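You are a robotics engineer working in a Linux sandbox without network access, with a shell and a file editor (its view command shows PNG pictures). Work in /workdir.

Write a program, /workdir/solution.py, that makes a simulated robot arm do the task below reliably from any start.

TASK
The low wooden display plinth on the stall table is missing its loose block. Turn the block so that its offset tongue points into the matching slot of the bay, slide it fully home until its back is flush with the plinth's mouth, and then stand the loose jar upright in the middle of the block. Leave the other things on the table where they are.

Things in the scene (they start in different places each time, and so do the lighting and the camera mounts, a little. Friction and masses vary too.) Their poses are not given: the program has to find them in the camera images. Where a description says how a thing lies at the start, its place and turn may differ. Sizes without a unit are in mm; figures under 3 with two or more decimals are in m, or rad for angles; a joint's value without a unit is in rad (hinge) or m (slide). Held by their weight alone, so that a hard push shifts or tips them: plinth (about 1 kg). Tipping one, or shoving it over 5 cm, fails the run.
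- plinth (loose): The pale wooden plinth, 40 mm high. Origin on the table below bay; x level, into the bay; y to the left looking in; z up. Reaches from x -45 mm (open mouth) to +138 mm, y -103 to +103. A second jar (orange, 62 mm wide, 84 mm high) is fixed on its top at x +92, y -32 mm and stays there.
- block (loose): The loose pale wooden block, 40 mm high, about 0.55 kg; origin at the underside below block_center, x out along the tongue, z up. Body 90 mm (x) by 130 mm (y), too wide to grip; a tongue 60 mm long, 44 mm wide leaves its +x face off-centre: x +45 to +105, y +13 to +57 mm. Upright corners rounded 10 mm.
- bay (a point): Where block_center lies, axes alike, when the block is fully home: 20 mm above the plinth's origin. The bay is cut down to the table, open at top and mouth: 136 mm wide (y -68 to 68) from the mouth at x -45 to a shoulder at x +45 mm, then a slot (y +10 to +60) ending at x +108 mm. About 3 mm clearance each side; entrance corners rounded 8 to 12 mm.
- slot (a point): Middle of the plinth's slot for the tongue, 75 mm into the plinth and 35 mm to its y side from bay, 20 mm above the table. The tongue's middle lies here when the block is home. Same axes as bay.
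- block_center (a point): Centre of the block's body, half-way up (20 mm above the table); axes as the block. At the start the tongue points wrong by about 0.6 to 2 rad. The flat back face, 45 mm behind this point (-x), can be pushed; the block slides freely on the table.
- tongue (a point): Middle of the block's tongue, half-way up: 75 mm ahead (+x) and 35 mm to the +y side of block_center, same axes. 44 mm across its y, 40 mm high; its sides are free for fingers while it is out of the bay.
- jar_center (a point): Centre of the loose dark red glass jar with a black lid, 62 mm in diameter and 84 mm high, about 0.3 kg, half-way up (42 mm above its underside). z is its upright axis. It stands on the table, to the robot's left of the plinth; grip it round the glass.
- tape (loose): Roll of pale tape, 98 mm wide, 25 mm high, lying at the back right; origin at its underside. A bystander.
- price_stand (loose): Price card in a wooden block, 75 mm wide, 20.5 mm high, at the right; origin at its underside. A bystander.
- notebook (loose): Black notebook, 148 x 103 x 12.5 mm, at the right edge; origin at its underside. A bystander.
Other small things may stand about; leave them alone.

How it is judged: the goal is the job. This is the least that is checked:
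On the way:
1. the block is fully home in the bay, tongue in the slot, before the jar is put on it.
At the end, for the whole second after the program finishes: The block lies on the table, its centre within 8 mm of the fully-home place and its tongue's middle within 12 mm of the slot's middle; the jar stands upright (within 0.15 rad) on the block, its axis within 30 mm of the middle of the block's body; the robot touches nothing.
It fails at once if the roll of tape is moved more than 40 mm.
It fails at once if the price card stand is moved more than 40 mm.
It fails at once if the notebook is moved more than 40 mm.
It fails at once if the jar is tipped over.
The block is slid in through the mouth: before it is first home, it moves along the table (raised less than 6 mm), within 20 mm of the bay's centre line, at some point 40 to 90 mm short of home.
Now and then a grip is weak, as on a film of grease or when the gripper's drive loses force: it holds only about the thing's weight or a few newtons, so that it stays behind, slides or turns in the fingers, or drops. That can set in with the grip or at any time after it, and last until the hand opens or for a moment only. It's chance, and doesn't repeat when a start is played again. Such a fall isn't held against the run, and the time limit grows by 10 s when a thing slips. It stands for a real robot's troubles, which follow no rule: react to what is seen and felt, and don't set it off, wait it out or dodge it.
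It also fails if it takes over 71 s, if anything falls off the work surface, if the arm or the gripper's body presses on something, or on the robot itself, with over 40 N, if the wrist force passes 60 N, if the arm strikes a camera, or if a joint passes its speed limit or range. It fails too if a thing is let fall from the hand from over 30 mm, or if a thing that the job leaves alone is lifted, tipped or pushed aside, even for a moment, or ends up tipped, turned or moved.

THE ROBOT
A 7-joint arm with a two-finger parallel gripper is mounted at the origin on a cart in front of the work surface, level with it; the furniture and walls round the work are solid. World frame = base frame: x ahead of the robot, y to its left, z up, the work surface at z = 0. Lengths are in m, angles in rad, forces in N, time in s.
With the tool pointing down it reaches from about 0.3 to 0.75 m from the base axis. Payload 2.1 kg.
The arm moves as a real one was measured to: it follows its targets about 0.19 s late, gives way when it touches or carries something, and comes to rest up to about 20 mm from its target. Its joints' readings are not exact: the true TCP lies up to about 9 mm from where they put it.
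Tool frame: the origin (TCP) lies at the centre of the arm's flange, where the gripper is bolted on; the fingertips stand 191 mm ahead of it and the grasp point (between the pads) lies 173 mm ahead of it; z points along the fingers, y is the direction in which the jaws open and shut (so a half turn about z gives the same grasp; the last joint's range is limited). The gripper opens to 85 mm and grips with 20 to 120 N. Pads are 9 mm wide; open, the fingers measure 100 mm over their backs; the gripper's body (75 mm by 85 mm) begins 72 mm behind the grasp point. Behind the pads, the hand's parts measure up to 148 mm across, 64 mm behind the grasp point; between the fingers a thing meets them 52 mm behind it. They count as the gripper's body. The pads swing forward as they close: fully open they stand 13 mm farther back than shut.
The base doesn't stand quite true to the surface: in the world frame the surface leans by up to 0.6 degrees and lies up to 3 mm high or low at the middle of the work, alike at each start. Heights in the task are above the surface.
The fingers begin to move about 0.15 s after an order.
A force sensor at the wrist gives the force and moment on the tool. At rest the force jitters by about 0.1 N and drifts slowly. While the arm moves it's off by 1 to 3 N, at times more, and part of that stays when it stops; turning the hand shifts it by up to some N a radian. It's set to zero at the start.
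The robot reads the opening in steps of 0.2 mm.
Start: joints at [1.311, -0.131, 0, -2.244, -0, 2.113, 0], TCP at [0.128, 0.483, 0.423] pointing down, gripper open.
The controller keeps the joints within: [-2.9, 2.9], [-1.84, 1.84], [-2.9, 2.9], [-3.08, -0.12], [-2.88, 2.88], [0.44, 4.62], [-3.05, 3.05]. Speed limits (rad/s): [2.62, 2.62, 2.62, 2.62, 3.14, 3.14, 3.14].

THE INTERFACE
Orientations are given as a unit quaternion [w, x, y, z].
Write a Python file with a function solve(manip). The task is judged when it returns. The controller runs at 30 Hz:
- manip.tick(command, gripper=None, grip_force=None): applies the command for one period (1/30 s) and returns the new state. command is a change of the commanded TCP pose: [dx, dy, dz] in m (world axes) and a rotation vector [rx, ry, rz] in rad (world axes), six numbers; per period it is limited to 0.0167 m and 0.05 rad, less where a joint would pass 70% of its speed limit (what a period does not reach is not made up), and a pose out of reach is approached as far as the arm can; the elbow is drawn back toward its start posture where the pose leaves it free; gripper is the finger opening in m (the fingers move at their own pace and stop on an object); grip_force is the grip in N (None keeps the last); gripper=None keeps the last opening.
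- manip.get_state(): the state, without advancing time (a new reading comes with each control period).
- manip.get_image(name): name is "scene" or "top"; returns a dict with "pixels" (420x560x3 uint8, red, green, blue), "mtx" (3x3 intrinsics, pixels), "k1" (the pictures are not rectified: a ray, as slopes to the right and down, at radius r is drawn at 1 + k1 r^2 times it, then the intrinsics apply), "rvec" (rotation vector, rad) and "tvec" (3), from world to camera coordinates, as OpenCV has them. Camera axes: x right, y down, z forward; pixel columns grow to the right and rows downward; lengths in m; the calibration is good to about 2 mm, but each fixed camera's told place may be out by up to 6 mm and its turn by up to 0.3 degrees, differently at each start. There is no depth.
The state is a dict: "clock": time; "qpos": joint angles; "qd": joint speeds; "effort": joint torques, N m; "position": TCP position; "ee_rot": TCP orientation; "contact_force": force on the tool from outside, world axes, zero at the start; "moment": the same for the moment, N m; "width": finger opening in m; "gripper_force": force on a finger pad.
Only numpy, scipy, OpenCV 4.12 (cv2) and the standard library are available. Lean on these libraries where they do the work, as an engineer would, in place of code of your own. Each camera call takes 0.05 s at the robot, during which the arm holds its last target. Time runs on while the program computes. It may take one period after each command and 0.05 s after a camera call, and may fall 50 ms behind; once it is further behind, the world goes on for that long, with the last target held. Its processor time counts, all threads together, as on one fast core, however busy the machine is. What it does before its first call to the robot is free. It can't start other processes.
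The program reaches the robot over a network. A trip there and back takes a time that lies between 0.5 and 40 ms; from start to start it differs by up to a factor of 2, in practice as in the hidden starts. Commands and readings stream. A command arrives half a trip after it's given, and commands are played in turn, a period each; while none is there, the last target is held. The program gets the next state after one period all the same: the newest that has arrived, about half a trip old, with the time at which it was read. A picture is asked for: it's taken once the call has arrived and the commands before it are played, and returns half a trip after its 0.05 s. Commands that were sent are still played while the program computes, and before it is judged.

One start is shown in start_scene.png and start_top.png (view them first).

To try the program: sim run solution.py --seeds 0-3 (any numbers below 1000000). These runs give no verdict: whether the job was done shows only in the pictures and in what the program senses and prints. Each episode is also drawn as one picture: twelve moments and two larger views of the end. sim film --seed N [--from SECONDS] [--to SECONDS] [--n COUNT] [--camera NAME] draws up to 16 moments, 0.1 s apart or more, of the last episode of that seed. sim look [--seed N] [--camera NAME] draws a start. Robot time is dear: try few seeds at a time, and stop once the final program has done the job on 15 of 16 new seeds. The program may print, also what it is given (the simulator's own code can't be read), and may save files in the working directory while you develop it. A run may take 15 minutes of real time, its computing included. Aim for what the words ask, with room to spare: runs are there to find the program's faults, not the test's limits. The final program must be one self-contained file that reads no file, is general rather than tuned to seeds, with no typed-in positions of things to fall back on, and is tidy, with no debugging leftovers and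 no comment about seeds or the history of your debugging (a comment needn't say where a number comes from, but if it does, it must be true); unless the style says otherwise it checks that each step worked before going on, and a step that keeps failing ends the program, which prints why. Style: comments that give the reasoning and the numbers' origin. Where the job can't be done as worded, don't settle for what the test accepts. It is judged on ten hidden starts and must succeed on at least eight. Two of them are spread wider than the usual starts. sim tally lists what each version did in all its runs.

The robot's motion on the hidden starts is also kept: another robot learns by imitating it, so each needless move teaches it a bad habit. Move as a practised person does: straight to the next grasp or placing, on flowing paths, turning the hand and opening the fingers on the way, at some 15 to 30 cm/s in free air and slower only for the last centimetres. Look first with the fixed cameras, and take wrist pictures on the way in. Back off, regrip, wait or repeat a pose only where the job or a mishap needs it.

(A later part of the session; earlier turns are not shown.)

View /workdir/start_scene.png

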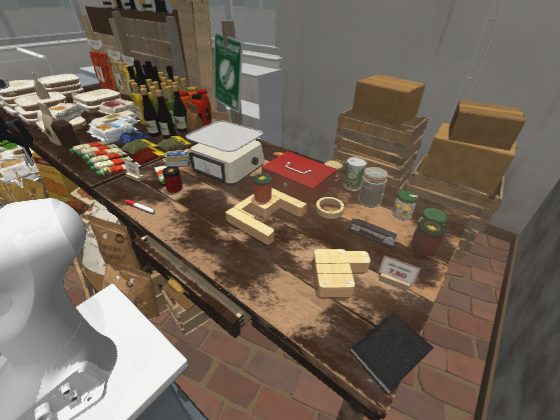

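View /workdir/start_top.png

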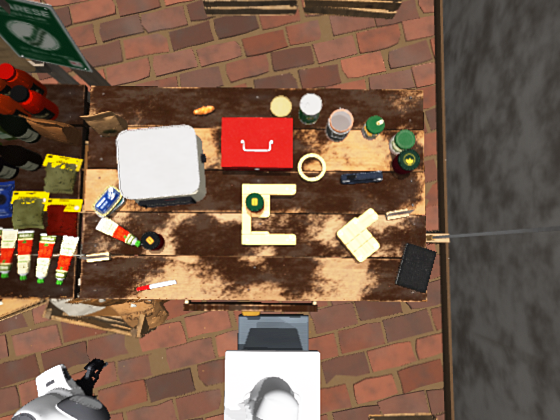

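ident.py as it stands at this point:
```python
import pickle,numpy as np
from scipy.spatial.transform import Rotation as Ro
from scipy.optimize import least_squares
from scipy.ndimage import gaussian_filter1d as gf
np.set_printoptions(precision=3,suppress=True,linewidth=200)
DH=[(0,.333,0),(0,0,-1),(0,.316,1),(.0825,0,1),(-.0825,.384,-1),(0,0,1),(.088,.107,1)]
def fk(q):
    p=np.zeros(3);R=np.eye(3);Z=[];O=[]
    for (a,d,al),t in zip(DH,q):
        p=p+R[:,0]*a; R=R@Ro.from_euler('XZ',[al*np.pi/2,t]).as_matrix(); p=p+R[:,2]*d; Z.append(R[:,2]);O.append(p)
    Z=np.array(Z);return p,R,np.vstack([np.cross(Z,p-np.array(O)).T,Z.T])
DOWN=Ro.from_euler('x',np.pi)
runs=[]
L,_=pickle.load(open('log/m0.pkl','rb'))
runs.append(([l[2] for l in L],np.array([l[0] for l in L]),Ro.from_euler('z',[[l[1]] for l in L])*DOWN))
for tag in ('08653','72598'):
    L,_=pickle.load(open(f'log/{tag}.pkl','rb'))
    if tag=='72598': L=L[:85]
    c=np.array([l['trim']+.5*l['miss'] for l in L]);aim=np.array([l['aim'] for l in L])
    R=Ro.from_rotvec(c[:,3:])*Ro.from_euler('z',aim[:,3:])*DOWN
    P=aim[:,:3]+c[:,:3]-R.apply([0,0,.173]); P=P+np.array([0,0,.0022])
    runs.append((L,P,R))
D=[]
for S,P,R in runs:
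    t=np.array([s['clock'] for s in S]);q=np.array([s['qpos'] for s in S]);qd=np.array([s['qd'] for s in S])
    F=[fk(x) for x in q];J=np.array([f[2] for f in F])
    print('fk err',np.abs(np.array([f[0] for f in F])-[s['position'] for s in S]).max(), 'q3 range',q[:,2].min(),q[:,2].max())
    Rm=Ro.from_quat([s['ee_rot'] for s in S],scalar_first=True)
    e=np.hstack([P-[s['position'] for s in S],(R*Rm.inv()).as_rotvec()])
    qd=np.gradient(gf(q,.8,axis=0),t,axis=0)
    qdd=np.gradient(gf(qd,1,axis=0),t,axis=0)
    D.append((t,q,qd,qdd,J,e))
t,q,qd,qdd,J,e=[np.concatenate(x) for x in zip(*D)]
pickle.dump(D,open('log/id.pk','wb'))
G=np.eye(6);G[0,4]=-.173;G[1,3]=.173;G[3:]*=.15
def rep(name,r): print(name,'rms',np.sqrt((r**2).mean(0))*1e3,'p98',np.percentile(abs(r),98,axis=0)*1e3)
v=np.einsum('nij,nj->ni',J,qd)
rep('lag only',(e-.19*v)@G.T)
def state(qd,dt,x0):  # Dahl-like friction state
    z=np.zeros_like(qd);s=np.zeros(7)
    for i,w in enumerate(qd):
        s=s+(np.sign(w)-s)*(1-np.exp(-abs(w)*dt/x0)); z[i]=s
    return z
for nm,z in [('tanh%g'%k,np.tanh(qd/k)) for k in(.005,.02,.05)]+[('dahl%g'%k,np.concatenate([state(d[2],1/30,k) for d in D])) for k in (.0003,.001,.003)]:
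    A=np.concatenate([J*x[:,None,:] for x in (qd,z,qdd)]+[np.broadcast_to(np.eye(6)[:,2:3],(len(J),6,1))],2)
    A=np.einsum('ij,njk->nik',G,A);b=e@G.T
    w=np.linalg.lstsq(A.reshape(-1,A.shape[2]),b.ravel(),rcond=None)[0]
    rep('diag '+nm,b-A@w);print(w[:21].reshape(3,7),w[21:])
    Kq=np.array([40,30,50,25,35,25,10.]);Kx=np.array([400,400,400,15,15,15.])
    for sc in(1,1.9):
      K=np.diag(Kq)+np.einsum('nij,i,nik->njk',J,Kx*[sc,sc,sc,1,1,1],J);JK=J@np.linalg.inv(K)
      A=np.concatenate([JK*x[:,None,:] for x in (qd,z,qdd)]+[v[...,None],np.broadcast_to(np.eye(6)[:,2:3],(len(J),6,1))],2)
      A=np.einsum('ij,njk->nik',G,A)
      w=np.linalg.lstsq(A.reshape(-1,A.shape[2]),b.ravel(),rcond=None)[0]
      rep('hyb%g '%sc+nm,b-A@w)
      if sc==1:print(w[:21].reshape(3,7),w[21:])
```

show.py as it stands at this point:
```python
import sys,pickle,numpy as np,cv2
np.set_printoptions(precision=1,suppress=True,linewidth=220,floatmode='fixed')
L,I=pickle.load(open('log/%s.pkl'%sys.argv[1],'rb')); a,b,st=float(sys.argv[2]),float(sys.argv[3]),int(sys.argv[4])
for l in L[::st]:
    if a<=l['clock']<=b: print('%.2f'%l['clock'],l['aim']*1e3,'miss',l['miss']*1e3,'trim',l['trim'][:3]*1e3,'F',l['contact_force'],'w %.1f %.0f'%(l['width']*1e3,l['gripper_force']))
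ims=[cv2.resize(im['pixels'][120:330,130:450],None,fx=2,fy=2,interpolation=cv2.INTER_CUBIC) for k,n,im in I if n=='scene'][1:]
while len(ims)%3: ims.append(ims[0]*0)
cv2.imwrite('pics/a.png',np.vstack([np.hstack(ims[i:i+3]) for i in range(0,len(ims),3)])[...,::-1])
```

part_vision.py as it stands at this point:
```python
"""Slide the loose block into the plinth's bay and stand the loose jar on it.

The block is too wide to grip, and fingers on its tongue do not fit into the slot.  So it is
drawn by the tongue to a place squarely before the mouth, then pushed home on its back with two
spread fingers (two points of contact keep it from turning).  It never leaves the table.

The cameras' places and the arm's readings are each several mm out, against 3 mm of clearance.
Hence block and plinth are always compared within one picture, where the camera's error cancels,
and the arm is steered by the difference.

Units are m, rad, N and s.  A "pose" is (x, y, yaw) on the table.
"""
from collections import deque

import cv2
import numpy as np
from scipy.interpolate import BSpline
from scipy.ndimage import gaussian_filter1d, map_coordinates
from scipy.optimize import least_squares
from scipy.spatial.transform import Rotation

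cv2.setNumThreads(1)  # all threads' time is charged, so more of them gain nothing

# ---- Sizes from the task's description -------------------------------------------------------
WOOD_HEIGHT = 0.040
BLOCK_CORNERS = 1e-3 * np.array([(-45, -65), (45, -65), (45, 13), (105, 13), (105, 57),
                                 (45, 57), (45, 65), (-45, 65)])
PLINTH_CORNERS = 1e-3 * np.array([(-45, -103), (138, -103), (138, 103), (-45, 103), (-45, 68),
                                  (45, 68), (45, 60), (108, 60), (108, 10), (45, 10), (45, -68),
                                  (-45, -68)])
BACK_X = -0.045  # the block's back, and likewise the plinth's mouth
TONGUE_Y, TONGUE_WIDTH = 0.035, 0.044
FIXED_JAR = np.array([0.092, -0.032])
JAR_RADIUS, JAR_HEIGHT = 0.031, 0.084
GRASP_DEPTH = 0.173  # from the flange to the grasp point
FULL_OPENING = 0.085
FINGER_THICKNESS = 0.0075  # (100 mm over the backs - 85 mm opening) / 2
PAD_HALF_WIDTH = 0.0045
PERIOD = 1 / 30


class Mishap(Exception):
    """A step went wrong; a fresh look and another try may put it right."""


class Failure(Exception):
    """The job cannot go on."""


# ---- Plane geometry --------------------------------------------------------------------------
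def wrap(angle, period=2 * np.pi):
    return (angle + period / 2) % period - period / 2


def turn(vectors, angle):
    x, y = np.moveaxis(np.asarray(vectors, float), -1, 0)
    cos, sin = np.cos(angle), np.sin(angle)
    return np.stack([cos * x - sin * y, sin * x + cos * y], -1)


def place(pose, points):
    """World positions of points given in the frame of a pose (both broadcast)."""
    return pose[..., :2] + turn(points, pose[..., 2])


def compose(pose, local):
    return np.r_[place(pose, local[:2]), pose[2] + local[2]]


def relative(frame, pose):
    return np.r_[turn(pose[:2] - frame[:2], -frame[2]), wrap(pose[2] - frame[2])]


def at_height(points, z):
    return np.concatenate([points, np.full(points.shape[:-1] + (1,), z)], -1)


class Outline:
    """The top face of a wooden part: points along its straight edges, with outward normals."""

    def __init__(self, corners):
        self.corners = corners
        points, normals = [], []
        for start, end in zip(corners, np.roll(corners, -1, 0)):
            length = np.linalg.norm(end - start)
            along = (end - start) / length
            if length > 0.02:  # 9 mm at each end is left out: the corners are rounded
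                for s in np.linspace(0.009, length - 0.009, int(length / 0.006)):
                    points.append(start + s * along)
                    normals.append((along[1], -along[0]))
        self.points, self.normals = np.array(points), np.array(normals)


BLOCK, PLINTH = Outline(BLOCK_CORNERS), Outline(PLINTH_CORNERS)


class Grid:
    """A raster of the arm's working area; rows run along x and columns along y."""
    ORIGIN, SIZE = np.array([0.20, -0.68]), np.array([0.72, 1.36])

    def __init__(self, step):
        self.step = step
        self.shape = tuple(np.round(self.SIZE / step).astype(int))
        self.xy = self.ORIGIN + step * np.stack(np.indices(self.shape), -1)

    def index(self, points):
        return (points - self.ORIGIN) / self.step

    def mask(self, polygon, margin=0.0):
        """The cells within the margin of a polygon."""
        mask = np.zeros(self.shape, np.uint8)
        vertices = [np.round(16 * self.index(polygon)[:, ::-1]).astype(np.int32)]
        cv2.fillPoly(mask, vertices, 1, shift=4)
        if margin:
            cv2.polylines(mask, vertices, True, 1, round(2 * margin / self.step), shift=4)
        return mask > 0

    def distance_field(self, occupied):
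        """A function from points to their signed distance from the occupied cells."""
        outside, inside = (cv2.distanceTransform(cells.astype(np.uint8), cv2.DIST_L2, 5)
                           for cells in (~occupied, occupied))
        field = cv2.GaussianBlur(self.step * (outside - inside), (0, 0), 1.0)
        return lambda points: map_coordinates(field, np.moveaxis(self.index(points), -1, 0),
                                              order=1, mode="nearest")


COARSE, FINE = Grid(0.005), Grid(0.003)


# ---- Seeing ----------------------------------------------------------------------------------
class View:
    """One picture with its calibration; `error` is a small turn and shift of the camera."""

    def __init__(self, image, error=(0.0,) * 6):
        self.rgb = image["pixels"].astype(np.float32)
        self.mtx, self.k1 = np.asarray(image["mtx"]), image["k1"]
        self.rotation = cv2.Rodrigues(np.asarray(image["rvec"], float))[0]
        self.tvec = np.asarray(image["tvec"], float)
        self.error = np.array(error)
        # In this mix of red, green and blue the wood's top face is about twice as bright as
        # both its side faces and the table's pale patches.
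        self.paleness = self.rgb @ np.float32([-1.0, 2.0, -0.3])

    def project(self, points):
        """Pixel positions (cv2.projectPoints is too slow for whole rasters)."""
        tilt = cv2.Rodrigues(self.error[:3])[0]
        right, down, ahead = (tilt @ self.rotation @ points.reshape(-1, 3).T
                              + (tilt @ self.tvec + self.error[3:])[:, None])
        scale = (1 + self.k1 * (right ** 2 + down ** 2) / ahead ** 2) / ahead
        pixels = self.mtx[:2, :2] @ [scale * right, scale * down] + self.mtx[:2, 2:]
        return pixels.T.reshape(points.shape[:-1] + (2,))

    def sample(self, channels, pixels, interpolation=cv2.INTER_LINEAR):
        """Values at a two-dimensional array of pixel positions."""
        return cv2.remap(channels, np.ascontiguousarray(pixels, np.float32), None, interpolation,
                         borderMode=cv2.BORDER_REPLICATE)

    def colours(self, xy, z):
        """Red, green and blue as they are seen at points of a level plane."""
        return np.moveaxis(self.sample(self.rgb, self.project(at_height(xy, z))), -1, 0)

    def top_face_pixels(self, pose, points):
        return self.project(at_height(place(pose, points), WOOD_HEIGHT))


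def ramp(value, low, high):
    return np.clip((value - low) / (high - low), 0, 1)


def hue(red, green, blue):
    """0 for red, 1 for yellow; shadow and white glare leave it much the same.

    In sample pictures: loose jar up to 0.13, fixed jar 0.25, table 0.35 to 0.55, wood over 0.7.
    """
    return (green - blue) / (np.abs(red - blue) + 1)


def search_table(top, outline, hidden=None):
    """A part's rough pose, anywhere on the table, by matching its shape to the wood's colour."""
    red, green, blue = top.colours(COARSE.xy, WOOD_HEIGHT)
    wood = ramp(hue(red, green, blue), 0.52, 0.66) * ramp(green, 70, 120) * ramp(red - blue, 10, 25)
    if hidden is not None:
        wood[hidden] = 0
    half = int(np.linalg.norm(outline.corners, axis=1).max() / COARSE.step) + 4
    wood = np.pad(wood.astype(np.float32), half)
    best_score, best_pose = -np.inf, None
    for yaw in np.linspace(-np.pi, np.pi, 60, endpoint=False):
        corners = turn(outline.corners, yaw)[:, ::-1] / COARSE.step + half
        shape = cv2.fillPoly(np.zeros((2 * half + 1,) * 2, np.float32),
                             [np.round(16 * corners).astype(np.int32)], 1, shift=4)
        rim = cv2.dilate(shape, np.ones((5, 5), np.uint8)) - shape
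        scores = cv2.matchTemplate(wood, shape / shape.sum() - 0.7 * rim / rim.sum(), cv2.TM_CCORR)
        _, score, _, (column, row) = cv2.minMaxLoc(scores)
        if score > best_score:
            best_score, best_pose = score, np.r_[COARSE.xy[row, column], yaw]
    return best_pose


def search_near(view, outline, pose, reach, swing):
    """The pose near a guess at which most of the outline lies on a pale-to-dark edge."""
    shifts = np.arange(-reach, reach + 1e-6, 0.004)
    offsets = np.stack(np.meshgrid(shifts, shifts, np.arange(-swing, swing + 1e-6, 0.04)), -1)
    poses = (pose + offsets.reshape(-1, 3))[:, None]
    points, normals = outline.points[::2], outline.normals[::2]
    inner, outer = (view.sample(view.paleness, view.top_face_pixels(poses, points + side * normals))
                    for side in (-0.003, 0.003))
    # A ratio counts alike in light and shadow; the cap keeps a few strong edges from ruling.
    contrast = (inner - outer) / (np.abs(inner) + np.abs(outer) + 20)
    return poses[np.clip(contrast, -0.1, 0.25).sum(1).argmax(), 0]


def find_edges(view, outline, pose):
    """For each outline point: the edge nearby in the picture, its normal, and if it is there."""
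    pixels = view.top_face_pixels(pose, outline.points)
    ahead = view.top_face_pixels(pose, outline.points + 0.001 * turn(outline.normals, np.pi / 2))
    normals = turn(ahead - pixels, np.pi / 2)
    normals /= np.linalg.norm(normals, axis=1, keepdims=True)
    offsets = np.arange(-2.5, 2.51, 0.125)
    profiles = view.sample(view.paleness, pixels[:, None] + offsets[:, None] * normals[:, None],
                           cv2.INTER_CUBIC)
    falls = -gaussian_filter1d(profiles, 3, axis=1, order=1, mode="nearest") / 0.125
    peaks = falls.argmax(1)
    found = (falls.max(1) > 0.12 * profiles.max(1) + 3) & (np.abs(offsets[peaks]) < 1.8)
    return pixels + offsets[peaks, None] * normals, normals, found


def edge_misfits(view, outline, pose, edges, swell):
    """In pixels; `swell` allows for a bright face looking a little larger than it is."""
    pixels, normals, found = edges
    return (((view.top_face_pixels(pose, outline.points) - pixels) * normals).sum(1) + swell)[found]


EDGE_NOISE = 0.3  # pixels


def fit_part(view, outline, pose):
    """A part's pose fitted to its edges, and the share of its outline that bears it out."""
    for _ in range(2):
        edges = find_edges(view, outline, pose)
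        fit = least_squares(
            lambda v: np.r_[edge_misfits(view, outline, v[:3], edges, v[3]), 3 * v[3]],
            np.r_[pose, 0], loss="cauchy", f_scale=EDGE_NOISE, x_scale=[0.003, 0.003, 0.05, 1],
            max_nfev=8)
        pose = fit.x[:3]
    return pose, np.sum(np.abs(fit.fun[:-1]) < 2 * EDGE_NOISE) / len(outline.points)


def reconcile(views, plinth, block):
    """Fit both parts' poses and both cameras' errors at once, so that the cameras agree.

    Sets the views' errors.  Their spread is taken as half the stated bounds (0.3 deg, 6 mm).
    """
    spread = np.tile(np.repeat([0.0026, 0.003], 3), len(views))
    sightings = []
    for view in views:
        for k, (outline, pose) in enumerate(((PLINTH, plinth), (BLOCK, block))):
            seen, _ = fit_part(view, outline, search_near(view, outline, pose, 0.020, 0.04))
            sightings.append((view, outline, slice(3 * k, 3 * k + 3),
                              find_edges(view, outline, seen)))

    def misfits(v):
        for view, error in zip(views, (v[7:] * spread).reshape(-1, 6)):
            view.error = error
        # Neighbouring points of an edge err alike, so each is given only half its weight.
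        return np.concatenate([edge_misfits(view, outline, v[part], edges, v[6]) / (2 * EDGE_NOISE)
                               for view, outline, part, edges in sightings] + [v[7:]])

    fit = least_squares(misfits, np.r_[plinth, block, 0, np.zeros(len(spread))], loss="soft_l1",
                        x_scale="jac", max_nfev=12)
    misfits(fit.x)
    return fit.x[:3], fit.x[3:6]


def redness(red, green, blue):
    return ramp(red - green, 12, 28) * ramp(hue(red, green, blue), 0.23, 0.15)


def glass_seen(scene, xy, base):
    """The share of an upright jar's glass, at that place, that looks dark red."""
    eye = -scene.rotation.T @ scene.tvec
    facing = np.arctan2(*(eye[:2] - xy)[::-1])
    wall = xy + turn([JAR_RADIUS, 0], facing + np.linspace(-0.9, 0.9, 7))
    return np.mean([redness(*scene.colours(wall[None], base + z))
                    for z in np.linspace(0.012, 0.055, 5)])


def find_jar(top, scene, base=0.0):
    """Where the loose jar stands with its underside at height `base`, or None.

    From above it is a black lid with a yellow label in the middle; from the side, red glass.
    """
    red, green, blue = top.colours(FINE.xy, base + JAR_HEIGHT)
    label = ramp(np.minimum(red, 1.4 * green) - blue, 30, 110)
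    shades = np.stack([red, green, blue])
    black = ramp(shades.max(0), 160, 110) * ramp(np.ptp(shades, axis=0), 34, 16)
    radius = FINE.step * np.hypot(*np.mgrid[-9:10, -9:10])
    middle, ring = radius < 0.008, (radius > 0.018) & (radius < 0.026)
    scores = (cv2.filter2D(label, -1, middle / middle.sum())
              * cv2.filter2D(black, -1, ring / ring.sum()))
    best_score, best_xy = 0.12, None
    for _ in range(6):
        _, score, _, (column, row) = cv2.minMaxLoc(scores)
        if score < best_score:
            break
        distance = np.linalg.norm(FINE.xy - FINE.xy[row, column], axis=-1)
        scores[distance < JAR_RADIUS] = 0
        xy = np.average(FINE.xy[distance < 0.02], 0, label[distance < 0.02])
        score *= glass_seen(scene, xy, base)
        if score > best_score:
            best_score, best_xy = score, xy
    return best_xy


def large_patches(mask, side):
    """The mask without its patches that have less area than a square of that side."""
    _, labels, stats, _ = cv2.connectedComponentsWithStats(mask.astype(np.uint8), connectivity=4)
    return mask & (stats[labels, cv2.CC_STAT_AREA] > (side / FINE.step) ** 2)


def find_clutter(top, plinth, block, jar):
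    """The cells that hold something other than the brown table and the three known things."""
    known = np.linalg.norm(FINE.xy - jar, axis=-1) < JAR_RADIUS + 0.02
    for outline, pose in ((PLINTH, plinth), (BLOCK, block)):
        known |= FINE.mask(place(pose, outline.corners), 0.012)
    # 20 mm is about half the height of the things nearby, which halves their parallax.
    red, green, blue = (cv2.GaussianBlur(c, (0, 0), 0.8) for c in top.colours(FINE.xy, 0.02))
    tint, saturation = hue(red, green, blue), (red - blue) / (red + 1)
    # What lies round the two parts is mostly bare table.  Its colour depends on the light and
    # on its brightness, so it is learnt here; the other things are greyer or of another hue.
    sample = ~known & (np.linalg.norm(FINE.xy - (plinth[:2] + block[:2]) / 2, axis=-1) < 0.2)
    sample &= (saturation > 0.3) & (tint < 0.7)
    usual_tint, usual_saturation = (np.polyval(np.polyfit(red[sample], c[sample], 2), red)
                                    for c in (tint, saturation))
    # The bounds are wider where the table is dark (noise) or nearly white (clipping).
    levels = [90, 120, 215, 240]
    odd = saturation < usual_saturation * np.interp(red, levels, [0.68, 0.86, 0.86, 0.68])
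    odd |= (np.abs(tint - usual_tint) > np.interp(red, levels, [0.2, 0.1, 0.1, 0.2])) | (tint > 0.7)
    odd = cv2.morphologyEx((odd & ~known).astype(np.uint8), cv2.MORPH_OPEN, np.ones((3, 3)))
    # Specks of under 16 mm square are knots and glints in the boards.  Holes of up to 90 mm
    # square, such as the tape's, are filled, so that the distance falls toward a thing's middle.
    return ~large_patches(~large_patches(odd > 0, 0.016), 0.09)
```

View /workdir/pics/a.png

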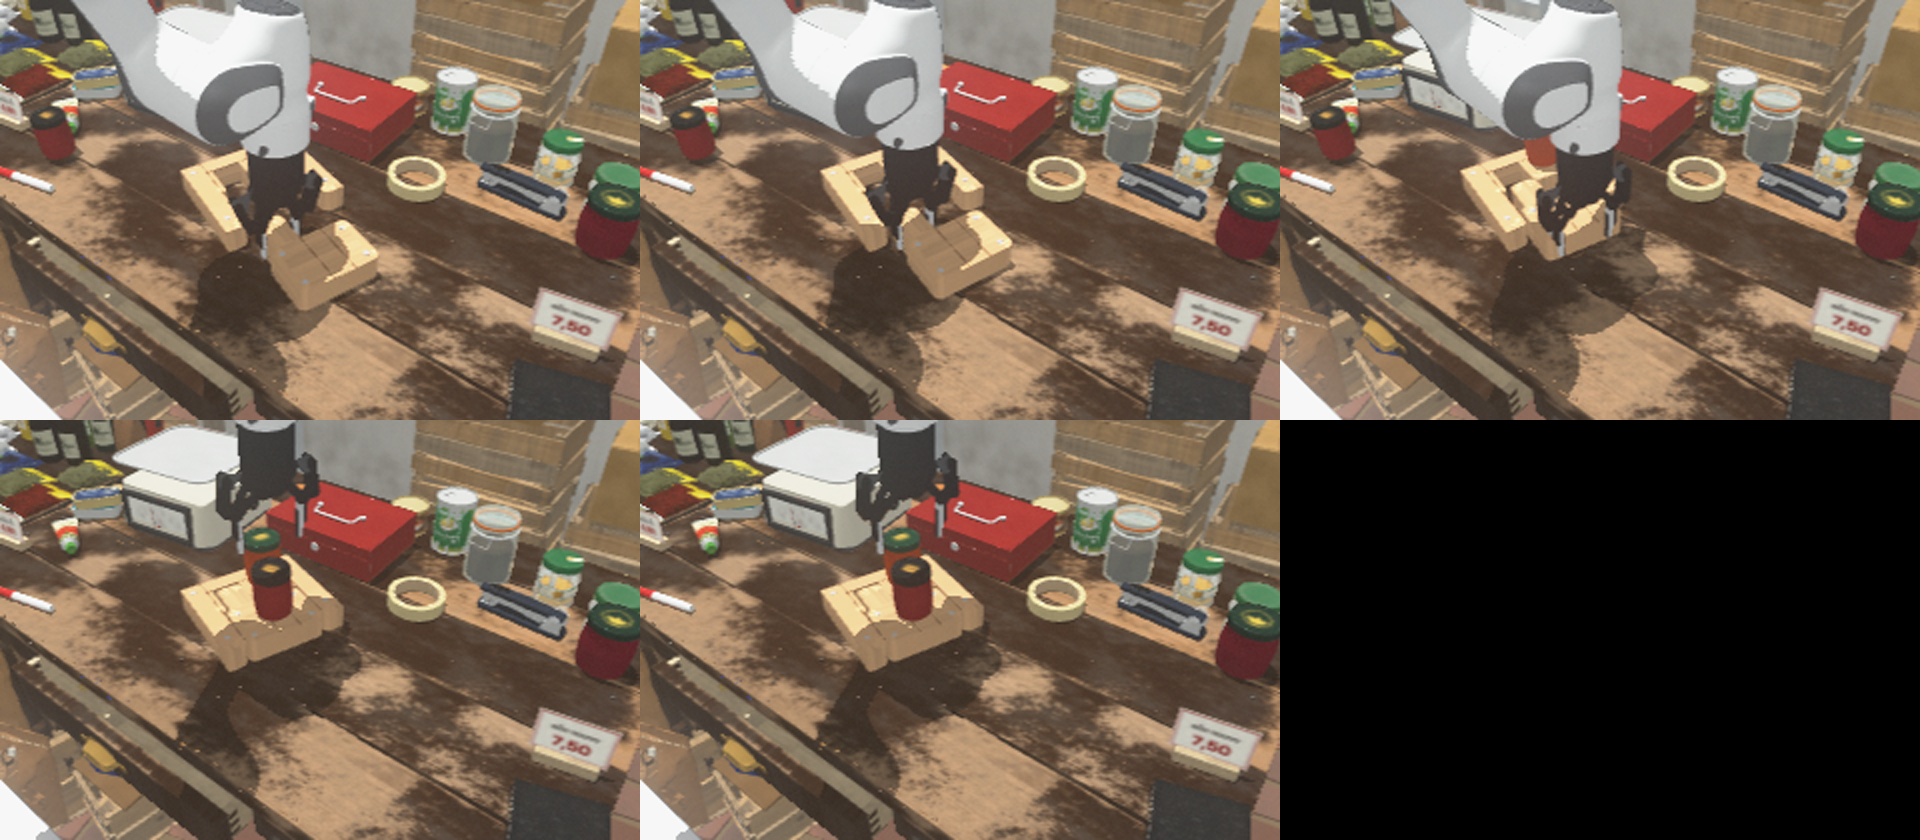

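```bash
cd /workdir; sed -i "s/'w %.1f %.0f'/'w %.1f %.2f'/" show.py; python3 - <<'E'
import pickle,numpy as np
for tag,a,b,yaw in(('08653',10.0,13.2,2.027),('72598',9.5,12.8,1.197)):
    L,I=pickle.load(open(f'log/{tag}.pkl','rb'));u=np.array([np.cos(yaw),np.sin(yaw)])
    S=[l for l in L if a<l['clock']<b];x=[(l['aim'][:2]@u) for l in S]
    print(' '.join('%.0f:%.2f/%.1f'%((xx-max(x))*1e3,l['gripper_force'],l['contact_force'][:2]@u) for xx,l in zip(x,S)),'\n')
E
python3 show.py 08653 0 0 1
```

View /workdir/pics/a.png

```text
-159:0.00/0.3 -158:0.00/0.4 -157:0.00/0.7 -156:0.00/0.7 -154:0.00/1.2 -151:0.00/0.8 -148:0.00/0.4 -145:0.00/-0.1 -142:0.16/-1.1 -139:0.73/-1.3 -135:0.74/-0.7 -132:0.61/-0.1 -129:0.85/-0.3 -125:0.87/-0.7 -122:0.94/-0.9 -119:0.96/-1.0 -115:0.97/-0.6 -112:0.94/-1.1 -109:0.93/-1.0 -106:0.92/-0.3 -103:0.89/-0.6 -101:0.86/-0.3 -98:0.87/0.4 -96:0.88/0.9 -93:0.88/1.0 -91:0.87/0.4 -89:0.87/0.1 -86:0.90/-0.1 -84:0.91/-0.1 -82:0.90/-0.9 -79:0.91/-0.4 -77:0.92/0.1 -75:0.92/-0.4 -72:0.93/-0.3 -70:0.94/-0.7 -68:0.95/-0.4 -65:0.95/-0.3 -63:0.96/-0.8 -61:0.96/-0.0 -58:0.96/0.2 -56:0.96/-0.5 -54:0.96/-1.0 -51:0.95/-1.1 -48:0.86/-0.1 -46:0.79/0.3 -43:0.82/0.2 -40:0.77/0.0 -38:0.80/-0.3 -35:0.85/-0.6 -33:0.93/-1.0 -30:0.99/-0.8 -28:1.04/-1.0 -25:1.08/-1.6 -23:1.10/-1.1 -21:1.08/-0.9 -19:1.06/-1.8 -16:1.01/-2.3 -15:0.95/-2.1 -13:0.90/-0.6 -12:0.87/0.1 -10:4.93/-4.9 -9:0.89/0.5 -8:1.42/-0.6 -7:1.69/-1.2 -6:1.71/-1.4 -5:1.74/-1.7 -4:1.76/-2.0 -3:1.75/-2.4 -2:1.84/-2.6 -2:1.96/-2.7 -1:2.00/-3.0 -1:2.02/-2.8 -0:2.05/-2.7 -0:2.07/-2.7 -0:2.07/-2.7 -0:2.06/-2.4 -0:2.06/-2.5 -0:2.03/-2.2 -0:2.04/-2.6 0:2.04/-2.6 -0:2.05/-2.4 -0:1.77/-2.0 -0:1.86/-2.2 -0:1.83/-2.0 -1:1.76/-2.0 -2:1.80/-2.0 -2:1.67/-2.0 -3:1.11/-1.6 -4:1.23/-1.3 -5:0.79/-0.1 -5:0.14/1.8 -5:0.00/2.2 -4:0.00/2.2 

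-155:0.00/-0.3 -154:0.00/-0.4 -153:0.00/-0.7 -151:0.00/-0.6 -149:0.00/-1.1 -147:0.00/-0.5 -144:0.00/-0.7 -141:0.00/-0.2 -137:2.64/-4.6 -134:1.27/-2.3 -131:0.82/-2.1 -127:0.59/-1.1 -124:0.61/-1.0 -121:0.61/-1.4 -117:0.63/-0.6 -114:0.66/-0.2 -111:0.65/-0.9 -108:0.65/-1.3 -105:0.65/-0.9 -102:0.64/-0.7 -99:0.63/-0.9 -97:0.62/-0.9 -94:0.61/-1.6 -92:0.61/-1.4 -90:0.62/-1.1 -87:0.63/-1.7 -85:0.63/-0.9 -83:0.63/-0.8 -80:0.64/-0.4 -78:0.65/-1.3 -76:0.67/-1.3 -73:0.67/-1.6 -71:0.68/-1.4 -69:0.69/-1.9 -66:0.83/-1.8 -64:0.78/-1.7 -62:0.70/-1.9 -59:0.72/-2.2 -57:0.74/-2.7 -55:0.72/-2.2 -52:0.71/-2.4 -51:0.79/-1.6 -49:0.65/-1.5 -47:0.59/-0.4 -45:0.63/-1.4 -43:0.57/-0.8 -41:0.64/-0.5 -39:0.68/-0.9 -37:0.71/-1.2 -35:0.76/-2.0 -33:0.80/-2.2 -31:0.83/-2.5 -28:0.85/-2.6 -26:0.86/-2.6 -24:0.85/-3.1 -22:0.83/-2.5 -21:0.80/-1.9 -19:0.76/-2.2 -18:0.71/-2.0 -17:0.66/-1.1 -16:0.63/-1.6 -15:0.60/-1.3 -14:0.56/-1.4 -13:0.55/-0.9 -12:0.56/-0.8 -11:0.58/-0.8 -10:0.59/-0.9 -9:0.61/-0.9 -8:0.50/-1.0 -8:0.48/-1.2 -7:0.60/-0.9 -7:0.52/-1.0 -7:0.69/-1.3 -7:0.57/-1.0 -7:0.70/-1.1 -7:0.59/-1.3 -7:0.68/-1.0 -7:0.60/-1.2 -7:0.67/-1.1 -7:0.61/-1.1 -7:0.66/-1.2 -7:0.61/-1.1 -7:0.66/-1.2 -8:0.62/-1.1 -8:0.31/-0.3 -9:0.31/-0.3 -10:0.01/0.6 -11:0.00/0.8 -11:0.00/1.0 -12:0.00/0.6 -11:0.00/0.1 -10:0.00/-0.5 -9:0.00/-0.7 -6:0.00/-0.9 -3:0.00/-1.2 0:0.00/-0.7
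```

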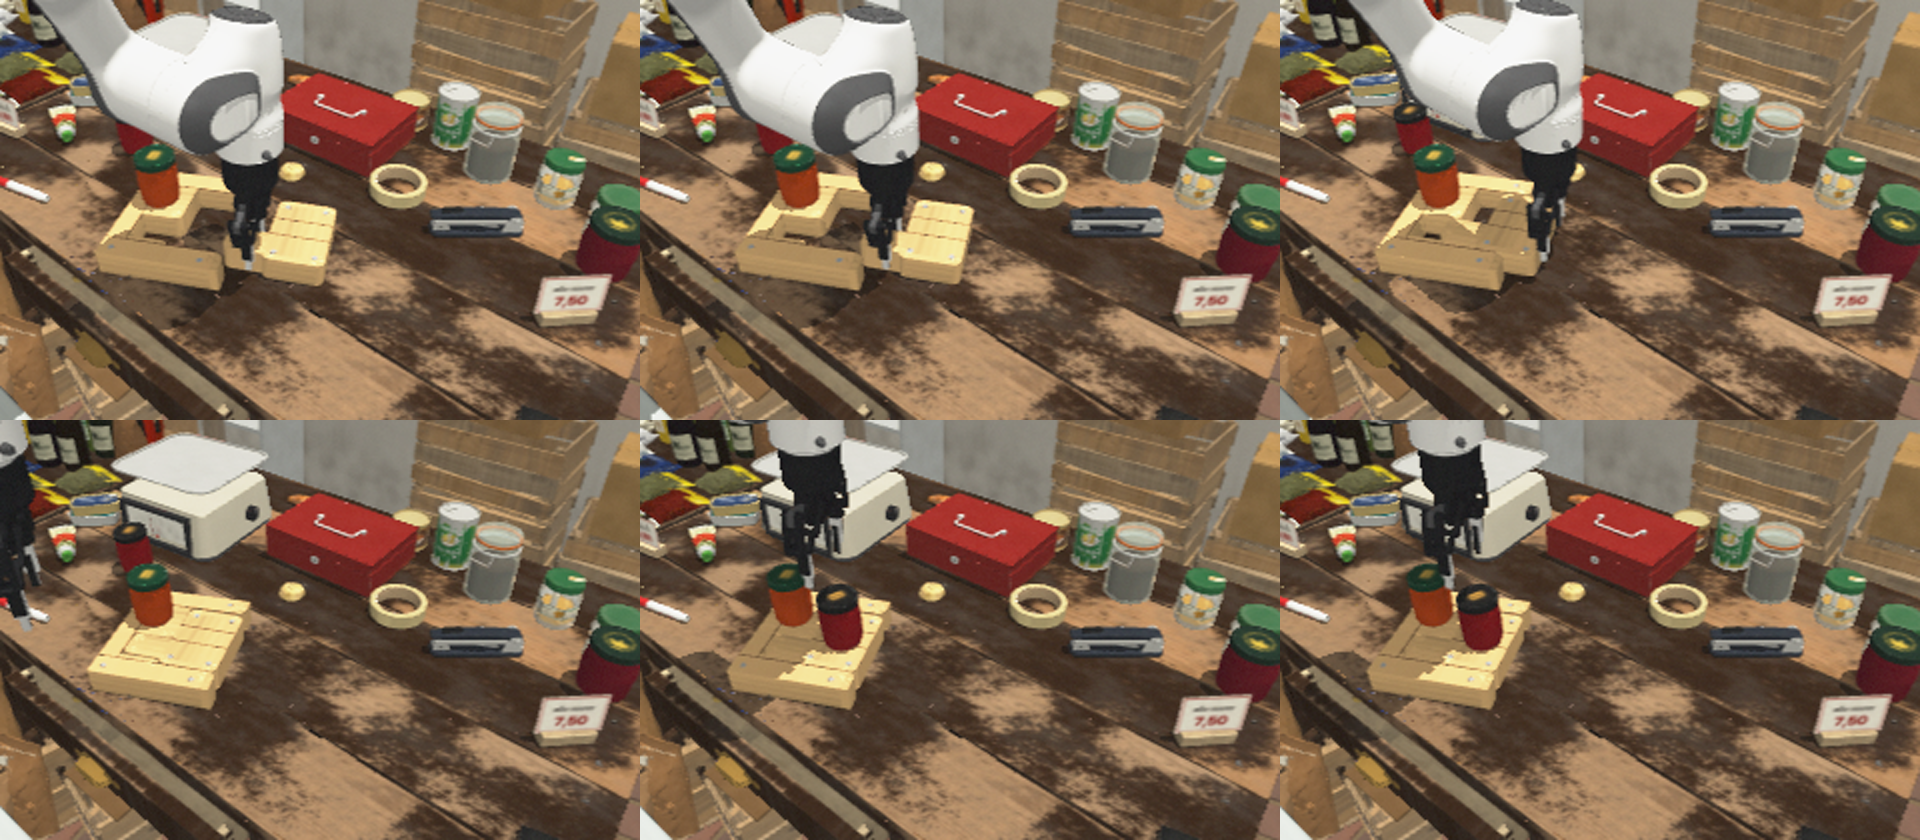

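```bash
cd /workdir; python3 - <<'E'
s=open('part_vision.py').read()
s=s.replace('''    def top_face_pixels(self, pose, points):
        return self.project(at_height(place(pose, points), WOOD_HEIGHT))
''','''    def part_pixels(self, pose, points):
        """Pixel positions of points (x, y, z) of a part, at one pose or many."""
        return self.project(at_height(place(pose, points[:, :2]), points[:, 2]))

    def visible_edges(self, outline, pose):
        """Points (x, y, z) on a part's edges, and their outward normals.

        In the arm's shadow a top face hardly differs from a side face, so the feet of the side
        faces are used too, wherever the camera sees those at least half as high as they are.
        """
        sight = self.eye - at_height(place(pose, outline.points), 0.0)
        facing = (turn(outline.normals, pose[2]) * sight[:, :2]).sum(1) > 0.35 * sight[:, 2]
        points = np.vstack([at_height(outline.points, WOOD_HEIGHT),
                            at_height(outline.points[facing], 0.0)])
        return points, at_height(np.vstack([outline.normals, outline.normals[facing]]), 0.0)
''').replace("wherever the camera sees those at least half as high as they are","wherever the camera has a fair view of them")
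s=s.replace("np.concatenate([points, np.full(points.shape[:-1] + (1,), z)], -1)","np.concatenate([points, np.broadcast_to(z, points.shape[:-1])[..., None]], -1)")
s=s.replace("        self.error = np.array(error)\n","        self.eye = -self.rotation.T @ self.tvec\n        self.error = np.array(error)\n")
s=s.replace("    eye = -scene.rotation.T @ scene.tvec\n    facing = np.arctan2(*(eye[:2]","    facing = np.arctan2(*(scene.eye[:2]")
s=s.replace('''    points, normals = outline.points[::2], outline.normals[::2]
    inner, outer = (view.sample(view.paleness, view.top_face_pixels(poses, points + side * normals))''','''    points, normals = (values[::2] for values in view.visible_edges(outline, pose))
    inner, outer = (view.sample(view.paleness, view.part_pixels(poses, points + side * normals))''')
a=s.index("def find_edges");b=s.index("def reconcile")
s=s[:a]+'''def find_edges(view, outline, pose):
    """The part's points that have an edge near them in the picture, with its pixel and normal."""
    points, outward = view.visible_edges(outline, pose)
    pixels = view.part_pixels(pose, points)
    ahead = view.part_pixels(pose, points + 0.001 * np.cross([0, 0, 1], outward))
    normals = turn(ahead - pixels, np.pi / 2)
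    normals /= np.linalg.norm(normals, axis=1, keepdims=True)
    step = 0.125
    offsets = np.arange(-2.5, 2.51, step)
    profiles = view.sample(view.paleness, pixels[:, None] + offsets[:, None] * normals[:, None],
                           cv2.INTER_CUBIC)
    falls = -gaussian_filter1d(profiles, 3, axis=1, order=1, mode="nearest") / step
    peaks = offsets[falls.argmax(1)]
    found = (falls.max(1) > 0.12 * profiles.max(1) + 3) & (np.abs(peaks) < 1.8)
    return points[found], (pixels + peaks[:, None] * normals)[found], normals[found]


def edge_misfits(view, pose, edges, swell):
    """In pixels; `swell` allows for a bright face looking a little larger than it is."""
    points, pixels, normals = edges
    return ((view.part_pixels(pose, points) - pixels) * normals).sum(1) + swell


EDGE_NOISE = 0.3  # pixels


def fit_part(view, outline, pose):
    """A part's pose fitted to its edges, and the share of its outline that bears it out."""
    for _ in range(2):
        edges = find_edges(view, outline, pose)
        fit = least_squares(lambda v: np.r_[edge_misfits(view, v[:3], edges, v[3]), 3 * v[3]],
                            np.r_[pose, 0], loss="cauchy", f_scale=EDGE_NOISE,
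                            x_scale=[0.003, 0.003, 0.05, 1], max_nfev=8)
        pose = fit.x[:3]
    return pose, np.sum(np.abs(fit.fun[:-1]) < 2 * EDGE_NOISE) / len(outline.points)


'''+s[b:]
s=s.replace('''            sightings.append((view, outline, slice(3 * k, 3 * k + 3),
                              find_edges(view, outline, seen)))''','''            sightings.append((view, slice(3 * k, 3 * k + 3), find_edges(view, outline, seen)))''')
s=s.replace('''edge_misfits(view, outline, v[part], edges, v[6]) / (2 * EDGE_NOISE)
                               for view, outline, part, edges in''','''edge_misfits(view, v[part], edges, v[6]) / (2 * EDGE_NOISE)
                               for view, part, edges in''')
open('part_vision.py','w').write(s)
E
cat part_vision.py part_rest.py wrap.py > dev.py
cat > tr.py <<'E'
import pickle,sys
exec(open('dev.py').read())
np.set_printoptions(precision=1,suppress=True,linewidth=200)
out=[]
for tag in sys.argv[1:]:
    L,I=pickle.load(open(f'log/{tag}.pkl','rb'));top,scene=View(I[0][2]),View(I[1][2])
    p=search_table(top,PLINTH); b=search_table(top,BLOCK,COARSE.mask(place(p,PLINTH.corners),0.003));p,b=reconcile((top,scene),p,b)
    print(tag,p*1e3,top.error*1e3,scene.error*1e3,[(relative(q,fit_part(v,o,q)[0])*1e3) for v in(top,scene) for o,q in((PLINTH,p),(BLOCK,b))])
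    for (k,n,im),x in zip(I[2:4],(-.15,-.135)):
        v=View(im,scene.error);q,sup=fit_part(v,BLOCK,search_near(v,BLOCK,compose(p,np.r_[x,0,0]),.028,.12))
        l=L[k-1];R=Rotation.from_quat(np.roll(l['ee_rot'],-1));h=np.r_[(l['position']+R.apply([0,0,.173]))[:2],(R*POINTING_DOWN.inv()).as_euler('xyz')[2]]
        print('  ',relative(p,q)*1e3,round(sup,2),'grip',relative(q,h)*1e3)
        c=v.project(np.r_[q[:2],.02]).astype(int);o=c-(50,40)
        a=cv2.resize(im['pixels'][o[1]:o[1]+80,o[0]:o[0]+100],None,fx=8,fy=8,interpolation=cv2.INTER_CUBIC)
        for u in (v.part_pixels(q,v.visible_edges(BLOCK,q)[0])-o)*8+3.5: cv2.circle(a,tuple(u.round().astype(int)),1,(0,0,255),-1)
        for u in (find_edges(v,BLOCK,q)[1]-o)*8+3.5: cv2.circle(a,tuple(u.round().astype(int)),1,(255,0,0),-1)
        out.append(a)
cv2.imwrite('pics/a.png',np.vstack([np.hstack(out[i:i+2]) for i in range(0,len(out),2)])[...,::-1])
E
python3 tr.py 72598 08653
```

View /workdir/pics/a.png

```text
72598 [ 571.5  -11.1 1196.1] [ 0.9 -0.8  0.4 -0.8 -0.8 -0.9] [-1.7 -1.   0.7  0.1 -1.3 -3.3] [array([ 0.1, -0. , -0.2]), array([-0. , -0. ,  1.6]), array([-0. ,  0. ,  0.4]), array([ 0. , -0.1, -1.6])]
   [-155.5    5.2   -5.3] 0.98 grip [64.9 32.   7.8]
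   [-133.8   -0.    22.7] 1.0 grip [65.6 31.6  0.7]
08653 [ 493.4   52.9 2026.6] [-2.2 -1.6  0.5 -1.5  1.7 -1.1] [-3.   1.4 -0.6  2.8 -0.1  0.4] [array([-0.1, -0. ,  0.1]), array([-0.2, -0. ,  0.6]), array([0.1, 0.1, 1.1]), array([ 0.1,  0.2, -0.8])]
   [-142.     0.2   -7.6] 1.04 grip [55.3 36.6  7.4]
   [-137.    -1.4    8.6] 1.04 grip [56.1 35.8 -7. ]
```

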